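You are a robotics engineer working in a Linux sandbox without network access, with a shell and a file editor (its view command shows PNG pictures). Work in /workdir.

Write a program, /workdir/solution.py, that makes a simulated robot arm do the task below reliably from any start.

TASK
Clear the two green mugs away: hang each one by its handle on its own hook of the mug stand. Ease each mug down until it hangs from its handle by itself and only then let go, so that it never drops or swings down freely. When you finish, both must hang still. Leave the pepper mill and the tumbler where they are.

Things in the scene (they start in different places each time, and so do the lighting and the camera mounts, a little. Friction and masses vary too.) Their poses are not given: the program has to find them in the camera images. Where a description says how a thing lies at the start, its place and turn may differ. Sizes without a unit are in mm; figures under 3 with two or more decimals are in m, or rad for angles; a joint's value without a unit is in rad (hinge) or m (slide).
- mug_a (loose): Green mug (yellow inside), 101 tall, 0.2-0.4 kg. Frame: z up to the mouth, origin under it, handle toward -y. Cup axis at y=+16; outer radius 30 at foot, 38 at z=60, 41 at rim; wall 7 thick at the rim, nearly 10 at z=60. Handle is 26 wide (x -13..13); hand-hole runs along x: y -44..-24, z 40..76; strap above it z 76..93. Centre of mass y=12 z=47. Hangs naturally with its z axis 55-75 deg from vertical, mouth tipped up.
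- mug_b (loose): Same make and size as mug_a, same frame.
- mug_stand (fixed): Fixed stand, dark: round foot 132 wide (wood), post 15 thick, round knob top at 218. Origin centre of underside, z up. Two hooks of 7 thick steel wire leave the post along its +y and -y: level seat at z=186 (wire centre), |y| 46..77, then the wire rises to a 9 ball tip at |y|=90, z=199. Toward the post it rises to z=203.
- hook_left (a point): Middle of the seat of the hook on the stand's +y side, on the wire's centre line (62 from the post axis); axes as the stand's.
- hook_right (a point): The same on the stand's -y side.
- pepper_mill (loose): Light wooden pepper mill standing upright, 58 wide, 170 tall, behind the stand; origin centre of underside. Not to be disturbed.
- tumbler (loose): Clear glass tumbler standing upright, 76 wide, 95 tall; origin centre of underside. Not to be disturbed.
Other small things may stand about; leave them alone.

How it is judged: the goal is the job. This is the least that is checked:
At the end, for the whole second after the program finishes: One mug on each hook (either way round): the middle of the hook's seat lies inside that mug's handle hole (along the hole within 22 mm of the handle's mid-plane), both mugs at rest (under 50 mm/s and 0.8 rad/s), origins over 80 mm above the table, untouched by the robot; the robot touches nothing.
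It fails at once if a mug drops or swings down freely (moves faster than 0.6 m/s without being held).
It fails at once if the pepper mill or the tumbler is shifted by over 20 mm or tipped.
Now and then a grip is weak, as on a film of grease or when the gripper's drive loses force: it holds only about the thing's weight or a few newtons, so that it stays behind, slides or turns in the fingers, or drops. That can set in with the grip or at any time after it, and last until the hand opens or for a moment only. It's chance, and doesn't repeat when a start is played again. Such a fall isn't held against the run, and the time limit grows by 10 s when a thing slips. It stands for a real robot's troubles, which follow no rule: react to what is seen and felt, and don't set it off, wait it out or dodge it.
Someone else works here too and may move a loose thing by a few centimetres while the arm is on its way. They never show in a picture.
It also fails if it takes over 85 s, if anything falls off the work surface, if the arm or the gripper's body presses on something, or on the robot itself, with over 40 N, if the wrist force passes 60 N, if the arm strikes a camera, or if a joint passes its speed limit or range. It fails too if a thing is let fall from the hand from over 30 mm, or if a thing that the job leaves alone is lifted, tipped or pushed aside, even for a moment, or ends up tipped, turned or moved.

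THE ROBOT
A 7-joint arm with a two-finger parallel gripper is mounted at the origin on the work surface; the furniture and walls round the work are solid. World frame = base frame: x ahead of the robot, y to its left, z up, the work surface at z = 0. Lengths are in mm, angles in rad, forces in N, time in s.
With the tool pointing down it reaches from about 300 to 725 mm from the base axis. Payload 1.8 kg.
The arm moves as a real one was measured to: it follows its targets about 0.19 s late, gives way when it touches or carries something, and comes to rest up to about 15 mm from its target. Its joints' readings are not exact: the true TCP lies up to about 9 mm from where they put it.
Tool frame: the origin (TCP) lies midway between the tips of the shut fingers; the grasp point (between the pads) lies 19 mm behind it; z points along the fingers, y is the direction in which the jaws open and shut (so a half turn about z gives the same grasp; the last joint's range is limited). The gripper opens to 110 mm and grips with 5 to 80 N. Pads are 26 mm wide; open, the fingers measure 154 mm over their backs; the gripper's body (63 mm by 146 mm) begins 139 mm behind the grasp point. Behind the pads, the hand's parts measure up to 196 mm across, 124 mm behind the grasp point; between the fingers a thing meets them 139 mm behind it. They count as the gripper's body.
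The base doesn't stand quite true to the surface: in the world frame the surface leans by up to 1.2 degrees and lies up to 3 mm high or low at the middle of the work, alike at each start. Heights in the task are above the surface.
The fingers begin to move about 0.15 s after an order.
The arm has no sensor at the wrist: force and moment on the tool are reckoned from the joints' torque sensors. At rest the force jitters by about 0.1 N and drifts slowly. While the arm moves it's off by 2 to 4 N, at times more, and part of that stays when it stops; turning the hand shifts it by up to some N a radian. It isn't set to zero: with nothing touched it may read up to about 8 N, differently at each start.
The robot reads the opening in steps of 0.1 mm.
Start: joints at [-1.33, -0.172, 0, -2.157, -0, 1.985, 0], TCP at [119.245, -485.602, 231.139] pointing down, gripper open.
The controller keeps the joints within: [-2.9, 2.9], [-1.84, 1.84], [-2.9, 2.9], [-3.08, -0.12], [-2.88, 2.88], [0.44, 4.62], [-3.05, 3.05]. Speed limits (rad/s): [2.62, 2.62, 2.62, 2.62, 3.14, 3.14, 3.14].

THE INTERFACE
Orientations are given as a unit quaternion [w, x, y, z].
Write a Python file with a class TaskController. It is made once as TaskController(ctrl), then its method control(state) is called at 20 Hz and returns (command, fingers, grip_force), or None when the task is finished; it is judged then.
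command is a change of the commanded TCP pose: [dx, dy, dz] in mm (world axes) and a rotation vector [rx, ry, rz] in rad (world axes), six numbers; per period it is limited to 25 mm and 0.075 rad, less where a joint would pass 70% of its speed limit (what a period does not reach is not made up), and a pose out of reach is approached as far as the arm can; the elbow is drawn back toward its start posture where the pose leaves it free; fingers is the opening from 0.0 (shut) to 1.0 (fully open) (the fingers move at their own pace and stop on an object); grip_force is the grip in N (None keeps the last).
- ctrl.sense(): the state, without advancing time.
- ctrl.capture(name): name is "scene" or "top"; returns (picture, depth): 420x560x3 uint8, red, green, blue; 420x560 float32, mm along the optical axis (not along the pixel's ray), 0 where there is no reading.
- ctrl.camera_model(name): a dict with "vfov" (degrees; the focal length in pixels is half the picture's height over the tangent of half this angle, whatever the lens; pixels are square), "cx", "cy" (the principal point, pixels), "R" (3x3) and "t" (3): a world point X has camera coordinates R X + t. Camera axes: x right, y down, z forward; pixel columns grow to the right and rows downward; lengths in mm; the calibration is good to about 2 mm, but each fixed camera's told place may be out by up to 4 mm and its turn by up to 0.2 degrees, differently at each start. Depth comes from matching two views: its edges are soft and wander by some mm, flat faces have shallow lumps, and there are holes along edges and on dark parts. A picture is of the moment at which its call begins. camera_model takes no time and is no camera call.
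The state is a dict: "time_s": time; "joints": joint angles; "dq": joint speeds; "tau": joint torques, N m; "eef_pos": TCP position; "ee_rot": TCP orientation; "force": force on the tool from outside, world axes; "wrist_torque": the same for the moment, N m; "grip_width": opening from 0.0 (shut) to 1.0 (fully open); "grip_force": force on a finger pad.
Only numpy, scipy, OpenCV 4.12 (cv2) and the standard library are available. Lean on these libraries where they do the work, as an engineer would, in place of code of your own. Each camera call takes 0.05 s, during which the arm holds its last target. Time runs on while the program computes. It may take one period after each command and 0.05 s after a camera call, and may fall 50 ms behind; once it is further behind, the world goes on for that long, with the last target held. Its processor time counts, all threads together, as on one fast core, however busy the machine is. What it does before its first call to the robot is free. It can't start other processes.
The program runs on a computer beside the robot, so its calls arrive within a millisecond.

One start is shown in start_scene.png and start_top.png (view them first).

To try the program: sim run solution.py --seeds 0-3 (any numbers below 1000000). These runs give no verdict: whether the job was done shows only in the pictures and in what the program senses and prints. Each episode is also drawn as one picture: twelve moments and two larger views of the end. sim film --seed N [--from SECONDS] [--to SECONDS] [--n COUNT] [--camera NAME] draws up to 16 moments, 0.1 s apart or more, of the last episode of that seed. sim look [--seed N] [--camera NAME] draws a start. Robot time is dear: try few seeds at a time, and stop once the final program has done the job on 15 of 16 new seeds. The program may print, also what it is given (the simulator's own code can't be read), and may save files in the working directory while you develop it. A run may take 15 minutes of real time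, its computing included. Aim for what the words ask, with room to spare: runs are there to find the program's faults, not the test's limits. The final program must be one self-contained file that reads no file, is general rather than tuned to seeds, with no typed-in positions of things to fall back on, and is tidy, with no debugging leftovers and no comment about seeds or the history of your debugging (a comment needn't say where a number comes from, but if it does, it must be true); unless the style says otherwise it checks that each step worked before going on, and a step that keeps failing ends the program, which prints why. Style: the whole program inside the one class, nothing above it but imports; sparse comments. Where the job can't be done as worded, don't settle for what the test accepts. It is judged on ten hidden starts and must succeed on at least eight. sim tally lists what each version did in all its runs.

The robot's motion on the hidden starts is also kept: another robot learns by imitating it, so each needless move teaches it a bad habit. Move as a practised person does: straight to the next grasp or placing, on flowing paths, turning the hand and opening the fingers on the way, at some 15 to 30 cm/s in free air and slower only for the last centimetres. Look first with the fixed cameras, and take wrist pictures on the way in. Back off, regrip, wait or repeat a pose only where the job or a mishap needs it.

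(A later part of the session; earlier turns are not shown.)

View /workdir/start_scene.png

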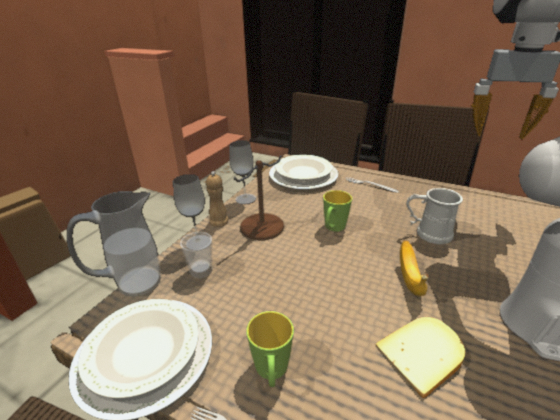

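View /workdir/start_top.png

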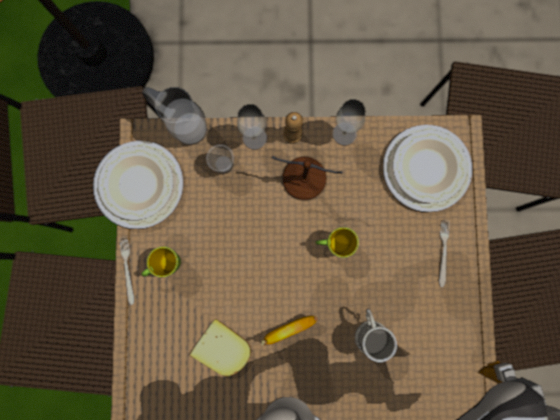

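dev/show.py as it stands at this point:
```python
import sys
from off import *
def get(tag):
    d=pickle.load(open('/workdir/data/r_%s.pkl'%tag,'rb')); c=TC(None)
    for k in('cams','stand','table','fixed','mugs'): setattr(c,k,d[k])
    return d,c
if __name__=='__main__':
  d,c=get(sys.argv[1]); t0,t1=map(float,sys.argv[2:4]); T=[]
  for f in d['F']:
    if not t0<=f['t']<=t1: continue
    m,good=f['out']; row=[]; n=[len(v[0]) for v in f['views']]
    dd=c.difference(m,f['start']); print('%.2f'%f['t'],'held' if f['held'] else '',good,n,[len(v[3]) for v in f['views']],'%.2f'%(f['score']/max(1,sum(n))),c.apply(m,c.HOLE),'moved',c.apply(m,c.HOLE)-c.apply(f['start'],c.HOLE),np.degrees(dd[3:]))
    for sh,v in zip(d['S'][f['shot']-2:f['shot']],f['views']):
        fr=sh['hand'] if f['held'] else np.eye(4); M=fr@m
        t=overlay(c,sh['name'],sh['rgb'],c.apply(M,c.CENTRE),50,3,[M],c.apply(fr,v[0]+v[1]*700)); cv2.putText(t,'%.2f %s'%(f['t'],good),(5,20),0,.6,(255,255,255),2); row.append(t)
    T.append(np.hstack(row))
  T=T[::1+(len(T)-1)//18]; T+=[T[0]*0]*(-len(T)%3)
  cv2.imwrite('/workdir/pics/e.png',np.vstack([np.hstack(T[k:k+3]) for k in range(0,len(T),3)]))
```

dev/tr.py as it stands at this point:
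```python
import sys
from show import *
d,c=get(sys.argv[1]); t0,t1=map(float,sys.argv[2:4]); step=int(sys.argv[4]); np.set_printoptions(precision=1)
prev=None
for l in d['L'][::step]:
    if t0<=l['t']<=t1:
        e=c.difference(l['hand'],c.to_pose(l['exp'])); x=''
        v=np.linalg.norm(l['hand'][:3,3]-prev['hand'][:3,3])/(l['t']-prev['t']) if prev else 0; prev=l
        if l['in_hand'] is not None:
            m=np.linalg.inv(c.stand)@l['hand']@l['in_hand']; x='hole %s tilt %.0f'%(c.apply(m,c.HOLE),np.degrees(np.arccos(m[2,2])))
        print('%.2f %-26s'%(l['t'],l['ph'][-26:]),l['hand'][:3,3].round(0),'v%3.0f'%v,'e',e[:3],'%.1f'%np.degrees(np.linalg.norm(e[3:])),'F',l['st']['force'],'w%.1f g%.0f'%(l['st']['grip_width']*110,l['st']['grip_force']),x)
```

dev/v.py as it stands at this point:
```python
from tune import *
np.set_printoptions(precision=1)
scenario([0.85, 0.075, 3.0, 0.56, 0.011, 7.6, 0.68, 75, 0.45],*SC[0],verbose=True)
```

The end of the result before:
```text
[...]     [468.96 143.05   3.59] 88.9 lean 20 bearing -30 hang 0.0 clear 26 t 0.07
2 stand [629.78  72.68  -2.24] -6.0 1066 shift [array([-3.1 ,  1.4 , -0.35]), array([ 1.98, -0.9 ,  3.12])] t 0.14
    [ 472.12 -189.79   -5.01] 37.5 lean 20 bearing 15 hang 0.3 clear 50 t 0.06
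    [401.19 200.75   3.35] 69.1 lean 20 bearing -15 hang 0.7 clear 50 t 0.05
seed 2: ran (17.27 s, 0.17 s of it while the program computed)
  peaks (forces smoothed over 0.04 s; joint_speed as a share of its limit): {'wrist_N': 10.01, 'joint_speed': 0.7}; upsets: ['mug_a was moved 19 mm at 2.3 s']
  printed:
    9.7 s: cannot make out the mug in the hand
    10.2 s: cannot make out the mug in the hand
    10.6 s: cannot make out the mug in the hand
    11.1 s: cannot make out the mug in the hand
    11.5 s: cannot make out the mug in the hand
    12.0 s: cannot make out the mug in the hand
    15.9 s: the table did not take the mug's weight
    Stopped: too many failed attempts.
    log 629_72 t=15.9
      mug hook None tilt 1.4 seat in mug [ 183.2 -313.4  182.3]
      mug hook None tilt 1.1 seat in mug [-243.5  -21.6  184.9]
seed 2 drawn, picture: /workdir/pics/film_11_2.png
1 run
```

```bash
cd /workdir; python3 dev/show.py 629_72 1 9.6; python3 dev/tr.py 629_72 0 10 2
```

View /workdir/pics/e.png

```text
2.08  True [107, 149] [0, 49] 0.82 [ 499.79 -170.19   53.21] moved [ 0.02 -0.19  0.1 ] [ 0.15 -0.03 -0.08]
2.33  False [73, 149] [0, 44] 0.60 [ 512.47 -165.66   60.72] moved [12.68  4.52  7.51] [-0.01 -0.03 -0.88]
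2.58  True [9, 148] [0, 47] 0.89 [ 517.31 -178.88   53.11] moved [17.52 -8.7  -0.11] [-0.03  0.1  -0.89]
2.83  True [0, 137] [0, 45] 0.92 [ 517.24 -178.37   53.29] moved [-0.07  0.51  0.18] [ 0.01  0.03 -1.5 ]
3.08  True [0, 141] [0, 48] 0.90 [ 517.2  -178.29   53.22] moved [-0.04  0.08 -0.07] [0.01 0.03 0.64]
3.33  True [0, 134] [0, 50] 0.90 [ 517.13 -178.07   53.47] moved [-0.07  0.21  0.25] [ 0.    0.04 -0.03]
3.58  True [0, 129] [0, 44] 0.91 [ 517.18 -178.32   53.72] moved [ 0.04 -0.25  0.25] [-0.    0.05 -0.45]
3.83  True [0, 134] [0, 50] 0.88 [ 516.88 -177.17   54.26] moved [-0.29  1.15  0.54] [-0.    0.06  0.63]
4.08  True [0, 128] [0, 45] 0.88 [ 516.7  -176.92   54.55] moved [-0.18  0.25  0.29] [-0.01  0.04 -0.25]
5.78 held True [0, 69] [0, 50] 0.86 [53.52  0.59 -1.61] moved [  0.09 -12.28  -4.32] [ 3.24 -0.35  1.76]
6.03 held True [0, 74] [0, 44] 0.79 [50.34  0.63  0.3 ] moved [-3.19  0.04  1.91] [-1.76 -1.68 -0.43]
6.28 held True [0, 75] [0, 40] 0.78 [47.19 -0.3  -1.39] moved [-3.14 -0.93 -1.69] [-0.94  0.6  -1.59]
6.53 held True [0, 70] [0, 48] 0.77 [44.    3.48 -0.96] moved [-3.2   3.78  0.43] [-0.14 -0.11 -0.07]
6.78 held True [30, 64] [0, 37] 0.72 [43.81  6.85  3.61] moved [-0.18  3.37  4.57] [-2.21 -1.56 -0.44]
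7.03 held True [24, 68] [0, 47] 0.72 [43.7   5.05  3.41] moved [-0.11 -1.79 -0.2 ] [-1.65 -0.23 -0.37]
9.47 held False [85, 68] [41, 50] 0.67 [46.52 17.15  4.54] moved [ 2.82 12.1   1.12] [ 3.96 -5.02  0.59]
9.53 held False [85, 68] [41, 50] 0.67 [46.59 16.41  3.41] moved [ 4.37 11.36 15.19] [  3.75 -23.88  -0.82]
9.57 held False [85, 68] [41, 50] 0.65 [46.89 17.89  6.48] moved [  7.01  12.84 -11.72] [ 2.95 13.03  2.73]
0.23 survey                     [ 119. -486.  251.] v  0 e [-0.  0.  0.] 0.0 F [-0.2 -0.4 -3.7] w109.9 g0 
0.33 pick                       [ 119. -486.  251.] v  0 e [0. 0. 0.] 0.0 F [-0.1 -0.4 -3.9] w109.9 g0 
0.42 pick                       [ 120. -486.  251.] v  2 e [-0.2 -0.3  0.1] 0.1 F [-0.6 -0.7 -3.7] w109.9 g0 
0.53 pick                       [ 122. -485.  251.] v 27 e [-0.3 -1.4  0.4] 0.3 F [-1.8 -1.7 -2.9] w109.9 g0 
0.62 pick                       [ 130. -481.  249.] v 90 e [ 0.9 -3.  -0. ] 0.4 F [ 0.5 -1.1 -3. ] w109.9 g0 
0.72 pick                       [ 144. -472.  245.] v170 e [ 3.3 -3.9 -1.1] 0.4 F [-2.1 -3.7 -3.3] w109.9 g0 
0.82 pick                       [ 163. -458.  241.] v243 e [ 6.7 -2.2 -1.8] 0.5 F [-0.6 -1.8 -4.2] w109.9 g0 
0.93 pick                       [ 182. -441.  238.] v258 e [ 8.2  0.2 -1.2] 0.5 F [-0.1 -1.3 -4.3] w109.9 g0 
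1.02 pick                       [ 199. -425.  235.] v233 e [ 6.8  0.5 -0. ] 0.3 F [-0.3 -0.3 -2.6] w109.9 g0 
1.12 pick                       [ 216. -410.  231.] v229 e [4.8 0.6 0.4] 0.4 F [-0.9 -2.2 -2.9] w109.9 g0 
1.23 pick                       [ 234. -393.  226.] v246 e [ 4.4  1.4 -0.2] 0.4 F [-0.9  0.6 -2.1] w109.9 g0 
1.32 pick                       [ 253. -378.  222.] v251 e [ 5.1  2.2 -0.7] 0.4 F [-1.3  0.2 -4.2] w109.9 g0 
1.43 pick                       [ 271. -362.  218.] v241 e [ 5.2  2.8 -0.7] 0.4 F [ 0.9 -1.1 -4.9] w109.9 g0 
1.52 pick                       [ 287. -347.  215.] v223 e [3.5 3.3 0.1] 0.4 F [ 0.3  0.1 -3.9] w109.9 g0 
1.62 pick                       [ 302. -332.  212.] v211 e [1.3 3.6 1.6] 0.4 F [-2.1 -0.3 -4.3] w109.9 g0 
1.73 pick                       [ 317. -318.  208.] v216 e [-0.1  4.   1.1] 0.4 F [-1.3  0.5 -5.5] w109.9 g0 
1.82 pick                       [ 333. -304.  203.] v223 e [-0.3  4.4 -0.3] 0.4 F [-1.   0.3 -4.4] w109.9 g0 
1.98 pick                       [ 361. -285.  197.] v225 e [ 2.3  2.8 -0.4] 0.6 F [ 0.4  0.7 -4.9] w109.9 g0 
2.17 pick                       [ 387. -261.  191.] v179 e [-4.6 -0.9  0.7] 2.5 F [-1.2  0.7 -3.9] w109.9 g0 
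2.33 pick                       [ 405. -245.  187.] v160 e [-11.7  -5.9   1.9] 4.5 F [-1.8  1.7 -4.6] w109.9 g0 
2.48 pick                       [ 425. -228.  183.] v180 e [-14.   -8.1   4.6] 5.3 F [-1.8  0.6 -6.2] w109.9 g0 
2.67 pick                       [ 454. -207.  171.] v188 e [-4.2 -1.9  8. ] 2.6 F [-0.7 -0.6 -3.1] w109.9 g0 
2.83 pick                       [ 462. -194.  149.] v181 e [ 3.4  9.5 -1.3] 0.5 F [ 0.8  3.3 -3.2] w109.9 g0 
2.98 pick                       [ 455. -207.  134.] v140 e [ 1.6  1.8 -7.5] 0.7 F [-0.7  1.9 -6.2] w109.9 g0 
3.17 pick                       [ 453. -222.  138.] v 78 e [-1.1 -7.9  0.2] 0.3 F [-3.1 -0.7 -4.6] w109.9 g0 
3.33 pick                       [ 464. -206.  141.] v132 e [0.3 6.6 2.5] 1.0 F [-1.9  0.2 -4. ] w109.9 g0 
3.48 pick                       [ 475. -201.  140.] v 80 e [1.7 9.4 0.9] 0.5 F [-1.4  2.6 -3.1] w109.9 g0 
3.67 pick                       [ 479. -213.  135.] v 66 e [ 1.5 -3.7 -3.3] 0.5 F [-0.7  0.5 -3.2] w109.9 g0 
3.83 pick                       [ 479. -209.  135.] v 26 e [ 1.6 -0.1 -0.5] 0.3 F [-2.4  0.2 -2.9] w109.9 g0 
3.98 pick                       [ 480. -202.  130.] v 51 e [2.9 6.1 5.6] 0.4 F [-0.9  2.2 -2.4] w109.9 g0 
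4.17 pick                       [ 476. -210.  104.] v137 e [-0.9 -1.6  1.4] 0.2 F [-2.1  1.3 -2. ] w109.9 g0 
4.28 pick/settle/wait           [ 473. -211.   89.] v155 e [-3.6 -3.7 -2.8] 0.5 F [-1.  -0.3 -3.7] w109.9 g0 
4.38 pick/settle/wait           [ 474. -208.   79.] v103 e [-2.5 -1.  -3.9] 0.6 F [-0.   0.4 -3.7] w109.9 g0 
4.47 pick                       [ 477. -204.   76.] v 68 e [ 0.8  3.4 -2.4] 0.4 F [-0.   2.5 -3.8] w109.9 g0 
4.58 pick                       [ 477. -203.   76.] v  9 e [ 1.5  3.8 -0.3] 0.4 F [-1.3  3.6 -2.4] w109.9 g0 
4.67 pick/wait                  [ 476. -207.   75.] v 41 e [ 0.5 -0.2  0.1] 0.3 F [-0.9  1.5 -3.5] w99.6 g0 
4.78 pick/wait                  [ 477. -211.   75.] v 38 e [ 1.  -4.1 -0.3] 0.5 F [ 0.3  0.7 -4.7] w86.0 g0 
4.88 pick/wait                  [ 477. -211.   75.] v  4 e [ 1.3 -4.2 -0.6] 0.5 F [-0.1  0.1 -4.2] w76.6 g60 
4.97 hang/line_up               [ 478. -209.   75.] v 22 e [ 2.  -2.1 -0.8] 0.5 F [-1.3  0.2 -2.5] w76.6 g60 hole [ -82.8 -261.5   60. ] tilt 0
5.08 hang/line_up               [ 478. -208.   75.] v 14 e [ 2.2 -0.7 -1. ] 0.5 F [-0.5  1.1 -5.3] w76.6 g60 hole [ -82.9 -260.    60. ] tilt 0
5.17 hang/line_up               [ 477. -207.   75.] v 11 e [ 1.3  0.1 -2. ] 0.2 F [-0.5  0.8 -6.3] w76.6 g60 hole [ -83.8 -259.3   60.1] tilt 1
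5.28 hang/line_up               [ 476. -206.   76.] v 13 e [ 0.3  0.8 -4.6] 0.4 F [-1.4  0.6 -7.9] w76.6 g60 hole [ -84.5 -258.7   61.4] tilt 1
5.38 hang/line_up               [ 476. -206.   82.] v 52 e [-1.1  0.3 -6.8] 0.4 F [-3.2  1.4 -8.6] w76.6 g60 hole [ -84.9 -259.    66.5] tilt 1
5.47 hang/line_up               [ 479. -204.   92.] v115 e [-0.7  0.4 -6.4] 0.5 F [-3.3 -0.2 -9.2] w76.6 g60 hole [ -81.5 -256.1   77.9] tilt 1
5.62 hang/line_up               [ 493. -189.  115.] v201 e [ 4.5  1.8 -0.9] 0.4 F [-2.5  0.5 -7.8] w76.6 g60 hole [ -65.5 -242.8  103.2] tilt 5
5.78 hang/line_up               [ 506. -168.  131.] v199 e [3.5 0.  0.1] 1.7 F [-0.7  0.5 -6. ] w76.6 g60 hole [ -59.7 -214.1  126.5] tilt 9
5.92 hang/line_up               [ 515. -146.  138.] v163 e [-3.5 -5.  -6.3] 4.3 F [-2.5  1.1 -6.8] w76.6 g60 hole [ -48.9 -195.3  137.9] tilt 14
6.12 hang/line_up               [ 529. -125.  148.] v135 e [-11.9 -15.6 -13.3] 8.0 F [-1.9  1.5 -7.4] w76.6 g60 hole [ -36.2 -180.1  151.2] tilt 20
6.28 hang/line_up               [ 542. -109.  158.] v154 e [-13.6 -18.9 -13.2] 9.2 F [-0.9  0.6 -7.2] w76.6 g60 hole [ -26.2 -167.   167.1] tilt 26
6.42 hang/line_up               [559. -89. 169.] v186 e [ -7.7 -15.   -8.2] 6.2 F [-0.9  0.6 -6.7] w76.6 g60 hole [ -11.5 -149.3  182.7] tilt 31
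6.62 hang/line_up               [569. -55. 177.] v183 e [-3.4  3.5 -1.6] 1.1 F [-1.1  0.6 -7.4] w76.6 g60 hole [  -6.4 -123.5  194.1] tilt 35
6.78 hang/line_up               [570. -44. 178.] v 76 e [-4.2  9.1 -1. ] 0.9 F [ 0.   3.3 -7.9] w76.6 g60 hole [  -4.6 -115.8  190.7] tilt 34
6.92 hang/line_up               [570. -51. 178.] v 50 e [-5.5 -1.4 -1.3] 0.6 F [-1.   1.6 -7.5] w76.6 g60 hole [  -3.9 -124.1  190.7] tilt 34
7.08 hang/thread                [576. -51. 181.] v 43 e [ 0.2 -2.8  0.5] 0.8 F [-1.6 -0.7 -8.2] w76.6 g60 hole [   1.1 -121.5  194.5] tilt 36
7.17 hang/thread                [579. -45. 182.] v 70 e [3.6 1.7 1.2] 0.7 F [-1.4  1.6 -5.5] w76.6 g60 hole [   3.4 -114.8  196.4] tilt 36
7.28 hang/thread                [578. -41. 181.] v 39 e [ 2.6  3.2 -0.8] 0.4 F [-1.9  1.  -5.7] w76.6 g60 hole [   2.  -111.4  195. ] tilt 36
7.38 hang/thread                [576. -41. 180.] v 22 e [ 0.5  0.2 -2.5] 0.5 F [-1.3  1.7 -6.9] w76.6 g60 hole [   0.3 -111.6  193.6] tilt 36
7.47 hang/thread                [576. -39. 180.] v 20 e [-0.1 -2.4 -1.9] 0.5 F [-1.6  0.2 -6.9] w76.6 g60 hole [  -0.  -109.8  194.4] tilt 36
7.58 hang/thread                [577. -33. 182.] v 63 e [-0.1 -1.4 -0.5] 0.1 F [-1.2 -0.1 -6.3] w76.6 g60 hole [  -0.  -103.3  195.6] tilt 36
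7.67 hang/thread                [577. -25. 182.] v 82 e [-0.3  1.3  0.2] 0.2 F [-0.6 -0.1 -8.1] w76.6 g60 hole [ -0.5 -94.9 195.6] tilt 36
7.78 hang/thread                [578. -18. 182.] v 68 e [-0.6  2.6  1.1] 0.2 F [-1.4  1.9 -7.4] w76.6 g60 hole [ -0.9 -88.4 195.5] tilt 36
7.88 hang/thread                [578. -14. 182.] v 44 e [-0.7  1.4  2.1] 0.3 F [-1.1  0.1 -7. ] w76.6 g60 hole [ -0.9 -84.  195.5] tilt 36
7.97 hang/thread                [579. -11. 181.] v 33 e [-0.4 -0.7  2.4] 0.2 F [-0.7 -0.7 -5.8] w76.6 g60 hole [ -0.3 -80.9 194.5] tilt 36
8.07 hang/thread                [581.  -6. 178.] v 54 e [ 0.8 -0.7  1.7] 0.4 F [-1.1  1.2 -4.5] w76.6 g60 hole [  0.8 -76.3 192.7] tilt 37
8.18 hang/thread                [583.  -1. 175.] v 63 e [2.6 0.8 0.9] 0.6 F [-1.6  0.6 -6.2] w76.6 g60 hole [  2.5 -71.2 190.7] tilt 38
8.28 hang/thread                [586.   1. 171.] v 54 e [ 4.3  1.  -0.5] 0.6 F [-1.3  0.8 -5.5] w76.6 g60 hole [  4.3 -68.4 188.1] tilt 40
8.38 hang/thread                [587.   3. 167.] v 50 e [ 4.4  0.7 -2.3] 0.4 F [-1.   0.7 -6. ] w76.6 g60 hole [  4.6 -67.  185. ] tilt 42
8.47 hang/thread                [587.   5. 163.] v 40 e [ 3.5  1.4 -2.8] 0.3 F [ 0.2  0.4 -5.7] w76.6 g60 hole [  3.9 -64.9 183.3] tilt 45
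8.57 hang/thread                [588.   7. 162.] v 23 e [ 2.9  2.  -1.5] 0.4 F [-1.8  0.1 -7.1] w76.6 g60 hole [  3.4 -63.  183.9] tilt 48
8.68 hang/thread                [589.   8. 161.] v 16 e [2.4 2.2 0.3] 0.5 F [-1.5  1.  -6.2] w76.6 g60 hole [  3.2 -61.8 185.1] tilt 50
8.78 hang/thread                [588.   9. 160.] v 17 e [0.6 2.6 1.4] 0.1 F [-1.4  0.1 -7.4] w76.6 g60 hole [  2.  -60.9 185.3] tilt 53
8.88 hang/thread                [588.   9. 159.] v 15 e [-1.   3.   2.3] 1.2 F [-0.   0.9 -6.1] w76.6 g60 hole [  1.3 -60.3 184.9] tilt 54
8.97 hang/thread                [590.  11. 160.] v 24 e [-1.1  4.2  5.7] 2.5 F [-0.9  1.3 -8. ] w76.6 g60 hole [  2.2 -59.1 187.1] tilt 55
9.07 hang/thread/wait           [593.  12. 164.] v 48 e [-0.1  5.7 11.4] 3.8 F [ -5.2   1.6 -12.2] w76.6 g60 hole [  4.2 -57.7 191.7] tilt 57
9.18 hang/thread/wait           [592.  14. 164.] v 23 e [-2.5  8.1 13.8] 5.1 F [ -5.6  -1.6 -13.8] w76.6 g60 hole [  2.8 -55.7 193. ] tilt 58
9.32 ok_in_hand/shoot_both/wait [591.  19. 164.] v 30 e [-6.7 12.7 16.1] 5.5 F [ -3.3  -0.1 -12.9] w76.6 g60 hole [ -0.9 -52.3 195.1] tilt 62
9.47 ang/ease_down/look_in_hand [592.  11. 160.] v 59 e [-6.5  5.4 13. ] 4.0 F [-2.8  1.8 -6.2] w76.6 g60 hole [  0.5 -58.5 191.9] tilt 64
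9.57 ang/ease_down/look_in_hand [594.   4. 157.] v 76 e [-4.8 -1.5 11. ] 3.9 F [-3.5  1.1 -7.2] w76.6 g60 hole [  3.1 -65.1 190. ] tilt 64
9.68 ang/ease_down/look_in_hand [595.   5. 156.] v 16 e [-3.8 -1.1  9.9] 3.0 F [-2.5  1.9 -6.3] w76.6 g60 hole [  3.6 -64.6 189.3] tilt 65
9.82 ok_in_hand/shoot_both/wait [596.   5. 154.] v 17 e [ 0.6 -0.9 -1.8] 0.6 F [-2.2  1.7 -6.3] w76.6 g60 hole [  3.9 -64.1 187.7] tilt 66
9.97 recover/look_in_hand       [596.  -1. 156.] v 40 e [ 0.3 -6.4  0.4] 1.0 F [ -1.7  -0.2 -10.7] w76.6 g60 hole [  4.3 -69.4 189.8] tilt 66
```

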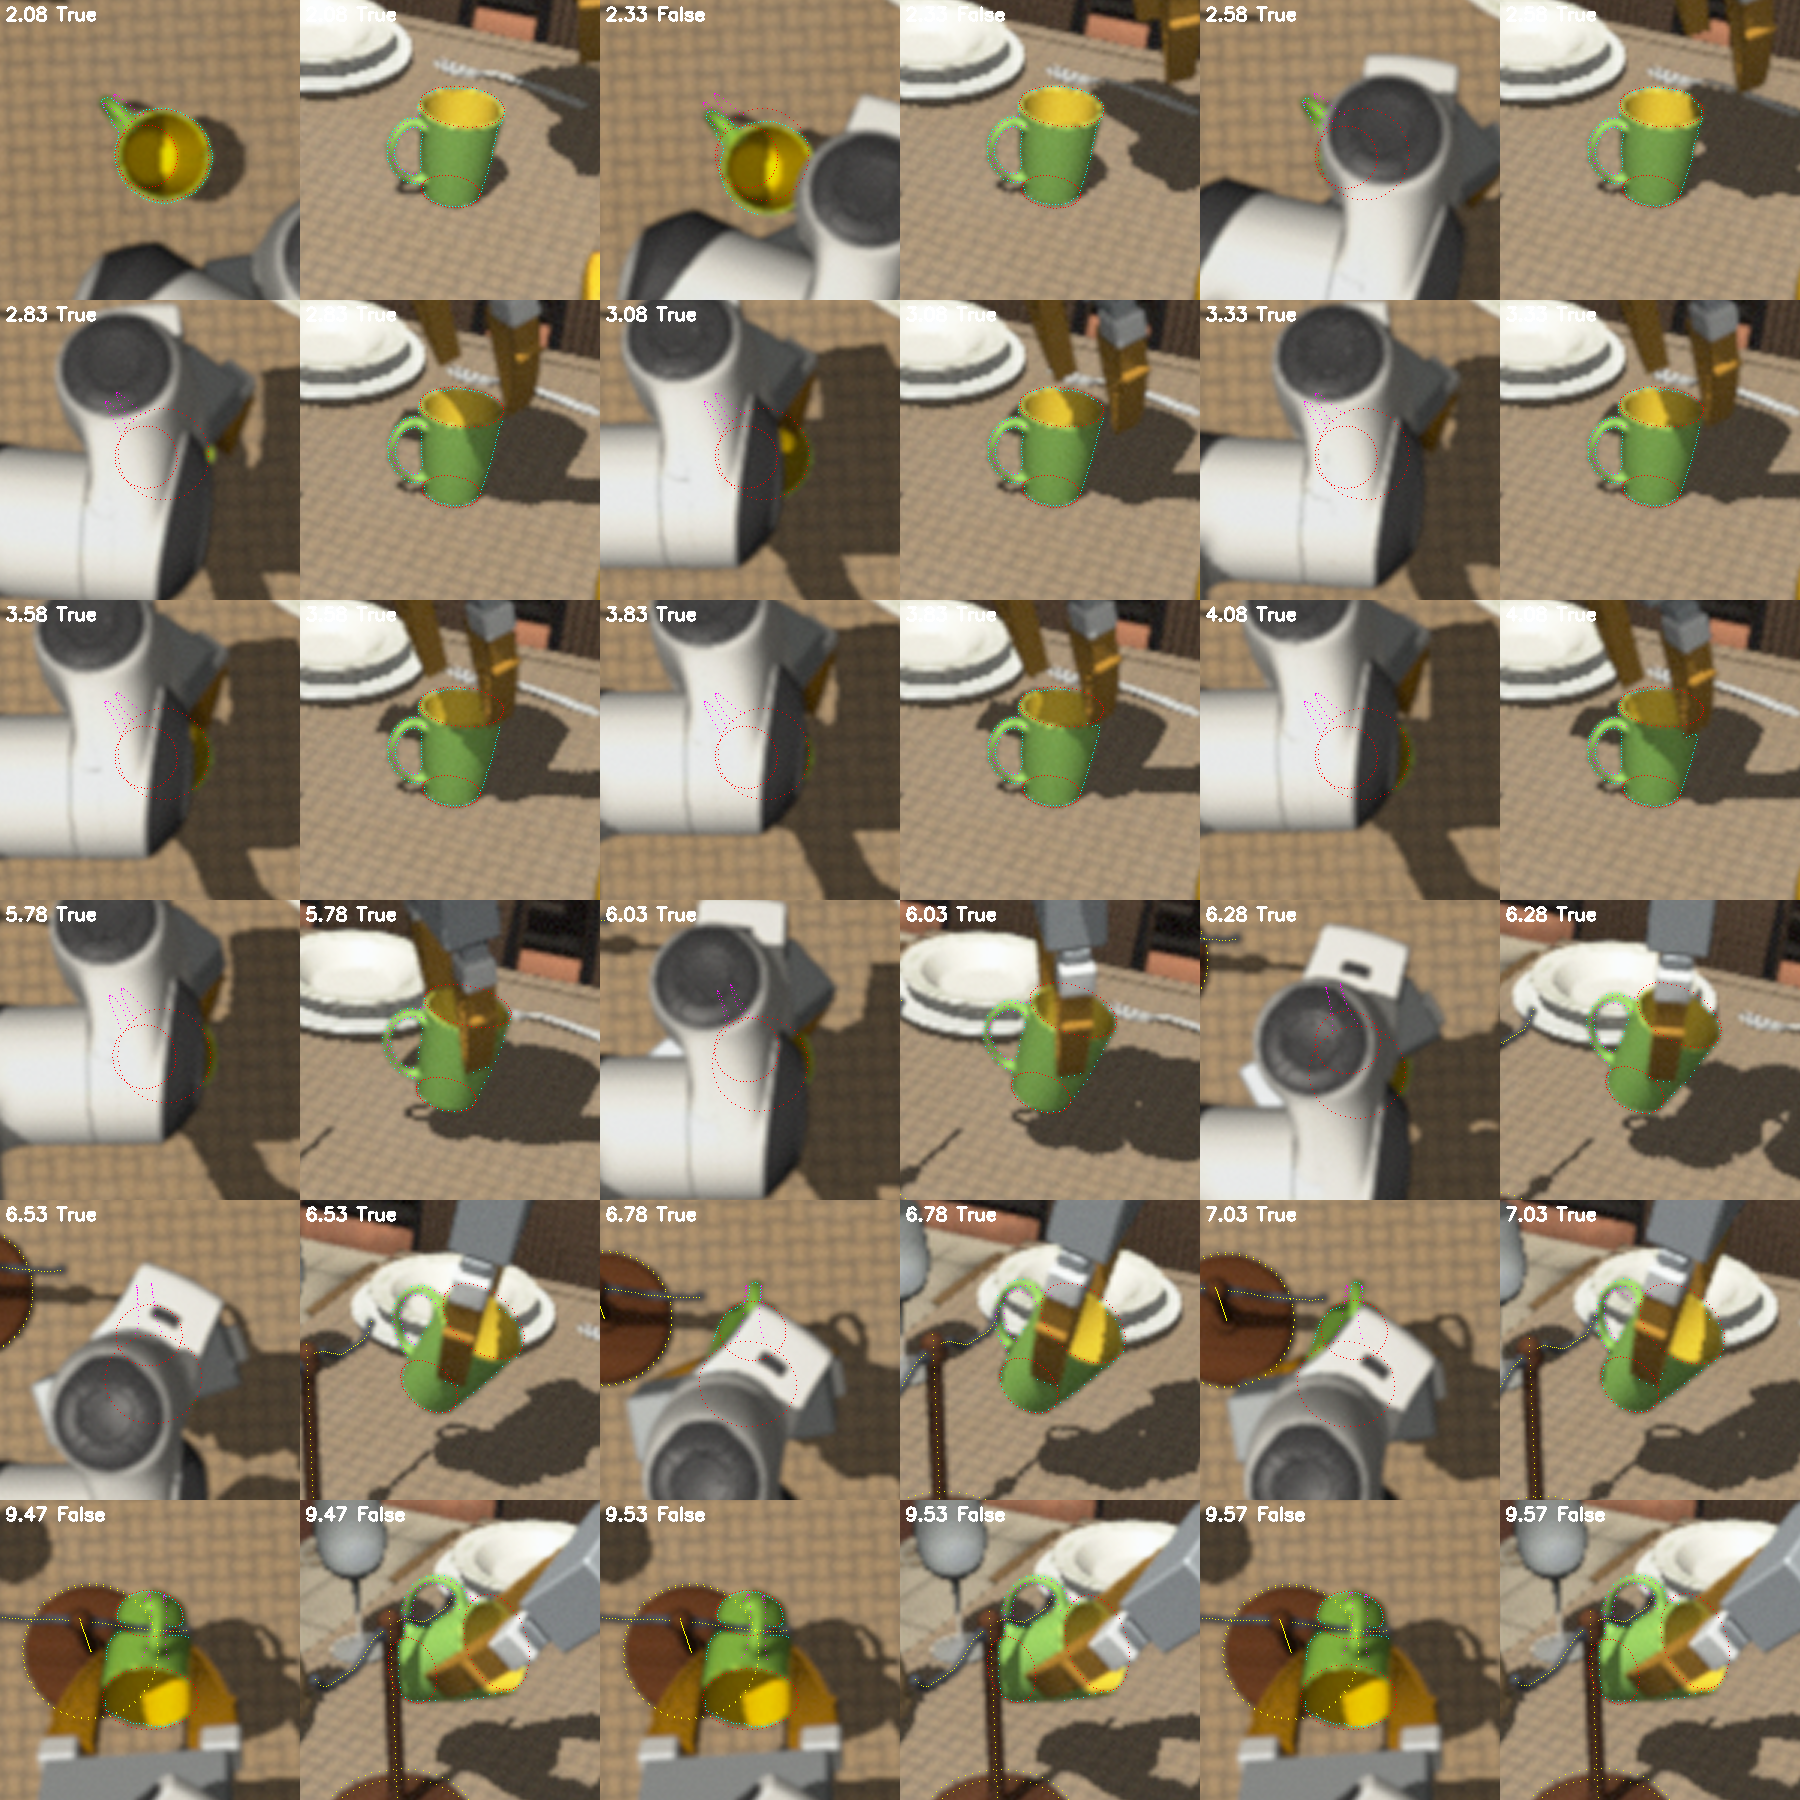

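```bash
cd /workdir; cat > dev/v.py <<'E'
from show import *
d,c=get('629_72')
for l in d['L'][::2]:
    if 2.5<l['t']<16: print('%.2f'%l['t'],l['st']['joints'],l['st']['dq'],l['cmd'])
E
python3 dev/v.py | awk 'NR<75'
```

```text
2.67 [-0.66 -0.02  0.39 -2.19 -0.32  2.03 -0.94] [ 0.29  0.48  0.11  0.33 -0.27 -0.04 -0.37] [-12.62  -7.68  -4.39  -0.    -0.02  -0.07]
2.83 [-0.62  0.05  0.4  -2.16 -0.36  2.03 -0.95] [ 0.18  0.42  0.    0.07 -0.14  0.08  0.05] [ -4.18 -10.01   6.76  -0.01  -0.03  -0.04]
2.98 [-0.62  0.08  0.36 -2.18 -0.36  2.08 -0.91] [-0.08 -0.07 -0.3  -0.17  0.    0.26  0.13] [ 6.21  8.99 -3.29  0.01  0.02  0.01]
3.17 [-0.63  0.07  0.33 -2.19 -0.36  2.09 -0.91] [ 0.01 -0.01  0.01  0.07  0.    0.    0.  ] [ 4.68 -3.21 -3.01  0.01  0.02  0.01]
3.33 [-0.61  0.08  0.34 -2.17 -0.36  2.07 -0.91] [ 0.25  0.15  0.07  0.22 -0.02 -0.19  0.03] [ 1.49 -9.92  0.17  0.    0.    0.01]
3.48 [-0.57  0.12  0.34 -2.11 -0.37  2.03 -0.91] [ 0.03  0.26 -0.06  0.28 -0.08 -0.07  0.  ] [-1.89  5.18  1.71  0.    0.01  0.01]
3.67 [-0.57  0.15  0.32 -2.08 -0.38  2.03 -0.92] [-0.    0.1  -0.11  0.08 -0.   -0.   -0.14] [ 2.56  4.33 -6.17 -0.01 -0.01 -0.01]
3.83 [-0.56  0.16  0.32 -2.08 -0.38  2.03 -0.93] [ 0.1   0.   -0.01 -0.    0.   -0.01  0.  ] [ -2.41  -5.89 -15.48  -0.    -0.01  -0.01]
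3.98 [-0.53  0.16  0.3  -2.08 -0.38  2.03 -0.91] [ 0.11  0.06 -0.11 -0.12 -0.09  0.18  0.17] [ 0.13  1.45 -6.98  0.    0.    0.01]
4.17 [-0.53  0.18  0.28 -2.11 -0.4   2.08 -0.9 ] [ 0.02  0.21 -0.17 -0.16 -0.1   0.36  0.03] [ 3.14  5.98 -0.91 -0.01 -0.    0.  ]
4.28 [-0.52  0.22  0.26 -2.12 -0.41  2.12 -0.89] [ 0.06  0.24 -0.08 -0.03 -0.08  0.16  0.11] [ 0.22 -1.02 -0.03 -0.   -0.   -0.  ]
4.38 [-0.51  0.23  0.26 -2.12 -0.42  2.13 -0.88] [ 0.17  0.14 -0.06 -0.   -0.06  0.12  0.17] [-2.55 -2.68 -0.38  0.    0.   -0.  ]
4.47 [-0.49  0.24  0.25 -2.12 -0.42  2.14 -0.86] [ 0.17  0.01 -0.09 -0.    0.    0.05  0.05] [-0.95 -1.61 -1.02  0.    0.   -0.  ]
4.58 [-0.48  0.24  0.24 -2.12 -0.42  2.14 -0.86] [ 0.1   0.   -0.14  0.   -0.    0.01  0.  ] [ 0.55  1.69  0.12  0.   -0.    0.  ]
4.67 [-0.47  0.24  0.22 -2.12 -0.42  2.14 -0.86] [ 0.05  0.   -0.14 -0.01  0.    0.06 -0.  ] [0.23 2.78 0.56 0.   0.   0.  ]
4.78 [-0.47  0.24  0.21 -2.12 -0.42  2.15 -0.86] [ 0.06  0.   -0.1   0.   -0.01  0.05 -0.  ] [-0.66  1.42  0.48  0.    0.    0.  ]
4.88 [-0.46  0.24  0.2  -2.12 -0.42  2.15 -0.86] [ 0.1  -0.01 -0.07 -0.    0.01 -0.    0.  ] [-0.26 -0.47  0.21  0.   -0.   -0.  ]
4.97 [-0.45  0.24  0.2  -2.13 -0.42  2.15 -0.86] [ 0.11 -0.   -0.06 -0.01 -0.01 -0.01 -0.  ] [-1.11 -0.06  1.1   0.    0.   -0.  ]
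5.08 [-0.44  0.24  0.19 -2.13 -0.42  2.15 -0.86] [ 0.08 -0.01 -0.08 -0.01  0.05 -0.   -0.04] [-1.28  0.84  4.78  0.    0.   -0.  ]
5.17 [-0.43  0.24  0.18 -2.13 -0.41  2.15 -0.87] [ 0.05 -0.03 -0.09 -0.01  0.13 -0.   -0.12] [ 1.6  -0.41  6.74 -0.01 -0.   -0.  ]
5.28 [-0.43  0.24  0.17 -2.13 -0.4   2.15 -0.88] [ 0.06 -0.06 -0.08  0.    0.08 -0.04 -0.08] [ 2.08  3.31  8.16 -0.01 -0.02 -0.02]
5.38 [-0.42  0.22  0.17 -2.13 -0.39  2.14 -0.89] [ 0.09 -0.16 -0.07 -0.    0.06 -0.12  0.  ] [ 8.03  6.37  4.55  0.   -0.04 -0.03]
5.47 [-0.41  0.2   0.16 -2.13 -0.38  2.14 -0.88] [ 0.12 -0.27 -0.04  0.    0.21  0.    0.23] [ 3.47  8.28  3.25  0.   -0.04 -0.04]
5.62 [-0.4   0.17  0.16 -2.13 -0.36  2.14 -0.84] [ 0.14 -0.35 -0.   -0.03  0.29  0.05  0.56] [ 5.94 10.98  3.15  0.01 -0.05 -0.05]
5.78 [-0.37  0.11  0.16 -2.15 -0.31  2.17 -0.74] [ 0.17 -0.37 -0.   -0.25  0.24  0.27  0.64] [ 7.46  9.59  4.85  0.01 -0.05 -0.06]
5.92 [-0.34  0.04  0.16 -2.22 -0.26  2.25 -0.59] [ 0.12 -0.3   0.   -0.33  0.22  0.42  0.68] [ 8.69  9.56  6.31  0.01 -0.05 -0.05]
6.12 [-0.33  0.    0.16 -2.26 -0.23  2.32 -0.48] [ 0.11 -0.25  0.01 -0.27  0.18  0.53  0.79] [ 8.48 10.29  5.88  0.02 -0.05 -0.05]
6.28 [-0.31 -0.03  0.16 -2.3  -0.21  2.39 -0.38] [ 0.09 -0.22  0.05 -0.21  0.13  0.4   0.7 ] [ 8.84 13.13  5.05  0.02 -0.05 -0.05]
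6.42 [-0.29 -0.08  0.18 -2.35 -0.18  2.5  -0.21] [ 0.1  -0.21  0.11 -0.27  0.11  0.56  0.77] [ 3.35  9.87  0.12  0.02  0.01 -0.01]
6.62 [-0.28 -0.1   0.2  -2.38 -0.15  2.56 -0.1 ] [ 0.16 -0.09  0.14 -0.06  0.2   0.1   0.61] [  1.83 -12.44  -0.88  -0.02   0.     0.02]
6.78 [-0.25 -0.1   0.21 -2.38 -0.14  2.56 -0.06] [ 0.07  0.    0.    0.    0.01  0.   -0.  ] [ 4.61  5.5   2.03  0.02 -0.02 -0.01]
6.92 [-0.25 -0.1   0.19 -2.38 -0.13  2.56 -0.06] [ 0.    0.01 -0.1   0.01  0.07  0.05 -0.  ] [-0.75  3.51  0.91  0.01 -0.01  0.01]
7.08 [-0.25 -0.1   0.19 -2.38 -0.11  2.58 -0.08] [ 0.04 -0.   -0.    0.    0.26  0.18 -0.2 ] [-5.02 -3.65 -1.28 -0.    0.01 -0.01]
7.17 [-0.24 -0.1   0.19 -2.38 -0.08  2.59 -0.1 ] [ 0.1   0.   -0.04 -0.01  0.26  0.01 -0.21] [ 0.38 -0.22  1.31  0.   -0.   -0.  ]
7.28 [-0.23 -0.1   0.18 -2.38 -0.06  2.59 -0.11] [ 0.08 -0.01 -0.09 -0.04  0.17 -0.   -0.12] [ 1.63  4.32  1.46  0.   -0.    0.  ]
7.38 [-0.23 -0.1   0.17 -2.39 -0.05  2.59 -0.13] [ 0.07 -0.02 -0.09 -0.03  0.15  0.   -0.12] [ 1.24  5.2  -0.18  0.   -0.   -0.  ]
7.47 [-0.22 -0.11  0.16 -2.39 -0.03  2.59 -0.13] [ 0.09 -0.02 -0.04  0.    0.1   0.   -0.03] [ 0.07  2.57 -1.6  -0.    0.   -0.01]
7.58 [-0.21 -0.11  0.16 -2.39 -0.03  2.59 -0.13] [ 0.13 -0.01  0.   -0.   -0.    0.    0.03] [ 0.87  1.03 -1.04  0.   -0.   -0.01]
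7.67 [-0.2  -0.11  0.16 -2.39 -0.03  2.59 -0.12] [ 0.14  0.    0.    0.    0.   -0.    0.16] [ 1.29  1.06 -0.97 -0.   -0.    0.  ]
7.78 [-0.18 -0.11  0.16 -2.39 -0.03  2.59 -0.11] [ 0.09 -0.   -0.   -0.   -0.    0.02  0.13] [ 0.45  2.3  -1.6  -0.   -0.    0.  ]
7.88 [-0.18 -0.11  0.16 -2.39 -0.03  2.59 -0.1 ] [ 0.06  0.01  0.01 -0.   -0.09  0.03  0.12] [ 0.11  3.13 -1.28  0.   -0.01 -0.  ]
7.97 [-0.17 -0.11  0.17 -2.39 -0.04  2.6  -0.08] [ 0.06  0.03  0.02 -0.05 -0.15  0.14  0.21] [-0.31  1.6  -0.26 -0.   -0.02  0.  ]
8.07 [-0.16 -0.1   0.17 -2.4  -0.06  2.63 -0.06] [ 0.07  0.01  0.02 -0.17 -0.11  0.36  0.2 ] [-0.24 -0.46 -0.89 -0.   -0.02  0.  ]
8.18 [-0.16 -0.1   0.17 -2.42 -0.07  2.67 -0.04] [ 0.05 -0.    0.01 -0.28 -0.18  0.58  0.23] [-0.3   0.14 -0.82 -0.   -0.02 -0.  ]
8.28 [-0.16 -0.1   0.17 -2.46 -0.1   2.74 -0.01] [ 0.   -0.    0.01 -0.37 -0.33  0.72  0.33] [ 0.55  1.44 -0.19 -0.   -0.02  0.  ]
8.38 [-0.16 -0.1   0.17 -2.5  -0.13  2.82  0.03] [-0.01 -0.03  0.01 -0.42 -0.42  0.78  0.43] [ 1.6  -0.07 -0.28 -0.   -0.02  0.  ]
8.47 [-0.16 -0.11  0.18 -2.54 -0.19  2.9   0.08] [-0.19 -0.05  0.15 -0.42 -0.65  0.82  0.61] [ 1.17  0.02 -1.4  -0.   -0.02 -0.  ]
8.57 [-0.2  -0.11  0.2  -2.58 -0.27  2.98  0.16] [-0.58 -0.03  0.43 -0.37 -1.08  0.82  0.97] [ 1.16  0.6  -2.26  0.   -0.02  0.  ]
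8.68 [-0.29 -0.11  0.27 -2.61 -0.4   3.06  0.28] [-1.17 -0.    0.91 -0.26 -1.54  0.76  1.39] [ 1.71  0.33 -2.39 -0.   -0.02  0.  ]
8.78 [-0.43 -0.11  0.38 -2.63 -0.56  3.12  0.42] [-1.59 -0.    1.31 -0.11 -1.51  0.54  1.39] [ 2.67  0.16 -1.26 -0.   -0.03  0.  ]
8.88 [-0.6  -0.11  0.52 -2.63 -0.7   3.17  0.54] [-1.75 -0.02  1.52  0.   -1.12  0.44  1.08] [ 4.23  0.14 -0.62 -0.   -0.03  0.  ]
8.97 [-0.77 -0.12  0.68 -2.63 -0.78  3.22  0.63] [-1.81 -0.12  1.63 -0.   -0.64  0.49  0.7 ] [-0.55 -2.85 -0.25 -0.02 -0.03 -0.01]
9.07 [-0.96 -0.14  0.85 -2.63 -0.82  3.26  0.68] [-1.82 -0.24  1.75 -0.09 -0.1   0.46  0.32] [-0.22 -1.03 -1.76 -0.01 -0.03 -0.  ]
9.18 [-1.14 -0.17  1.03 -2.65 -0.82  3.33  0.7 ] [-1.82 -0.5   1.77 -0.28  0.32  0.91  0.02] [ 2.27 -3.1  -2.65 -0.01 -0.01 -0.  ]
9.32 [-1.31 -0.24  1.2  -2.69 -0.75  3.44  0.69] [-1.5  -0.77  1.6  -0.41  0.86  1.12 -0.22] [ 3.6  -2.54 -1.34 -0.01 -0.   -0.  ]
9.47 [-1.47 -0.35  1.38 -2.73 -0.64  3.56  0.66] [-0.64 -0.7   0.78 -0.1   0.54  0.4  -0.11] [-0.17  6.83 -1.57  0.03 -0.02  0.02]
9.57 [-1.54 -0.43  1.46 -2.73 -0.58  3.59  0.65] [-0.33 -0.27  0.34 -0.01  0.22  0.22 -0.02] [ 0.55  1.34 -1.4   0.   -0.01  0.  ]
9.68 [-1.57 -0.45  1.5  -2.74 -0.56  3.63  0.64] [-0.42 -0.09  0.44 -0.1   0.29  0.53 -0.2 ] [ 0.53 -2.99 -1.31 -0.01  0.   -0.01]
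9.82 [-1.63 -0.45  1.56 -2.75 -0.51  3.69  0.61] [-0.2  -0.05  0.25 -0.02  0.29  0.06 -0.2 ] [-2.79  3.4   3.58  0.01  0.02  0.  ]
9.97 [-1.6  -0.45  1.53 -2.75 -0.5   3.66  0.59] [ 0.68  0.12 -0.66  0.   -0.08 -0.6  -0.02] [ 2.52  5.83 -3.7   0.02 -0.01  0.02]
10.07 [-1.54 -0.44  1.48 -2.75 -0.5   3.61  0.59] [ 0.32  0.23 -0.26 -0.01  0.   -0.25 -0.09] [ 1.11 -2.76  0.3  -0.01 -0.01 -0.  ]
10.22 [-1.55 -0.41  1.49 -2.75 -0.5   3.62  0.57] [-0.38  0.23  0.43 -0.    0.1   0.35 -0.27] [ -7.75 -11.87   1.5   -0.03   0.04  -0.04]
10.38 [-1.59 -0.39  1.53 -2.75 -0.48  3.65  0.53] [ 0.02  0.07 -0.03 -0.02  0.08 -0.01 -0.15] [ 0.95  2.9  -0.38  0.   -0.01 -0.  ]
10.47 [-1.54 -0.39  1.49 -2.75 -0.47  3.61  0.52] [ 0.3   0.01 -0.25 -0.01  0.11 -0.22 -0.05] [ 0.7   1.42 -0.14  0.   -0.01  0.01]
10.57 [-1.53 -0.39  1.48 -2.76 -0.45  3.6   0.51] [-0.   -0.    0.11 -0.02  0.22 -0.   -0.11] [-0.2  -1.77  0.69 -0.    0.   -0.  ]
10.72 [-1.53 -0.39  1.5  -2.76 -0.42  3.6   0.5 ] [-0.    0.    0.03 -0.01  0.09 -0.   -0.1 ] [-0.58  0.11 -0.36  0.01  0.   -0.  ]
10.88 [-1.53 -0.38  1.5  -2.76 -0.41  3.6   0.48] [ 0.01  0.07 -0.01 -0.01  0.06 -0.   -0.07] [-0.06 -0.45 -0.12 -0.    0.    0.  ]
10.97 [-1.53 -0.37  1.5  -2.76 -0.41  3.6   0.48] [ 0.02  0.09 -0.02 -0.01  0.08 -0.   -0.11] [-0.11 -0.72 -0.24 -0.    0.   -0.  ]
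11.12 [-1.53 -0.36  1.5  -2.76 -0.4   3.6   0.46] [ 0.03  0.07 -0.   -0.02  0.13 -0.   -0.14] [ 0.87  1.83  0.82  0.01 -0.    0.01]
11.28 [-1.52 -0.36  1.5  -2.77 -0.38  3.6   0.44] [ 0.03  0.02 -0.   -0.02  0.09  0.   -0.08] [ 0.18  0.15 -0.51  0.    0.    0.  ]
11.38 [-1.52 -0.35  1.5  -2.77 -0.37  3.6   0.43] [ 0.    0.05 -0.   -0.01  0.04  0.   -0.07] [ 0.12 -0.2  -0.09 -0.    0.   -0.  ]
11.47 [-1.52 -0.35  1.5  -2.77 -0.36  3.6   0.42] [ 0.01  0.06  0.   -0.01  0.08 -0.01 -0.09] [ 0.16 -0.3  -0.12 -0.    0.   -0.  ]
11.62 [-1.52 -0.34  1.5  -2.77 -0.35  3.6   0.41] [ 0.02  0.03  0.01 -0.    0.11 -0.03 -0.08] [-0.11  0.04  0.14  0.   -0.    0.  ]
11.78 [-1.51 -0.34  1.5  -2.77 -0.34  3.6   0.4 ] [ 0.01  0.03 -0.   -0.01  0.05 -0.   -0.07] [ 0.02  0.05 -0.08  0.   -0.   -0.  ]
```

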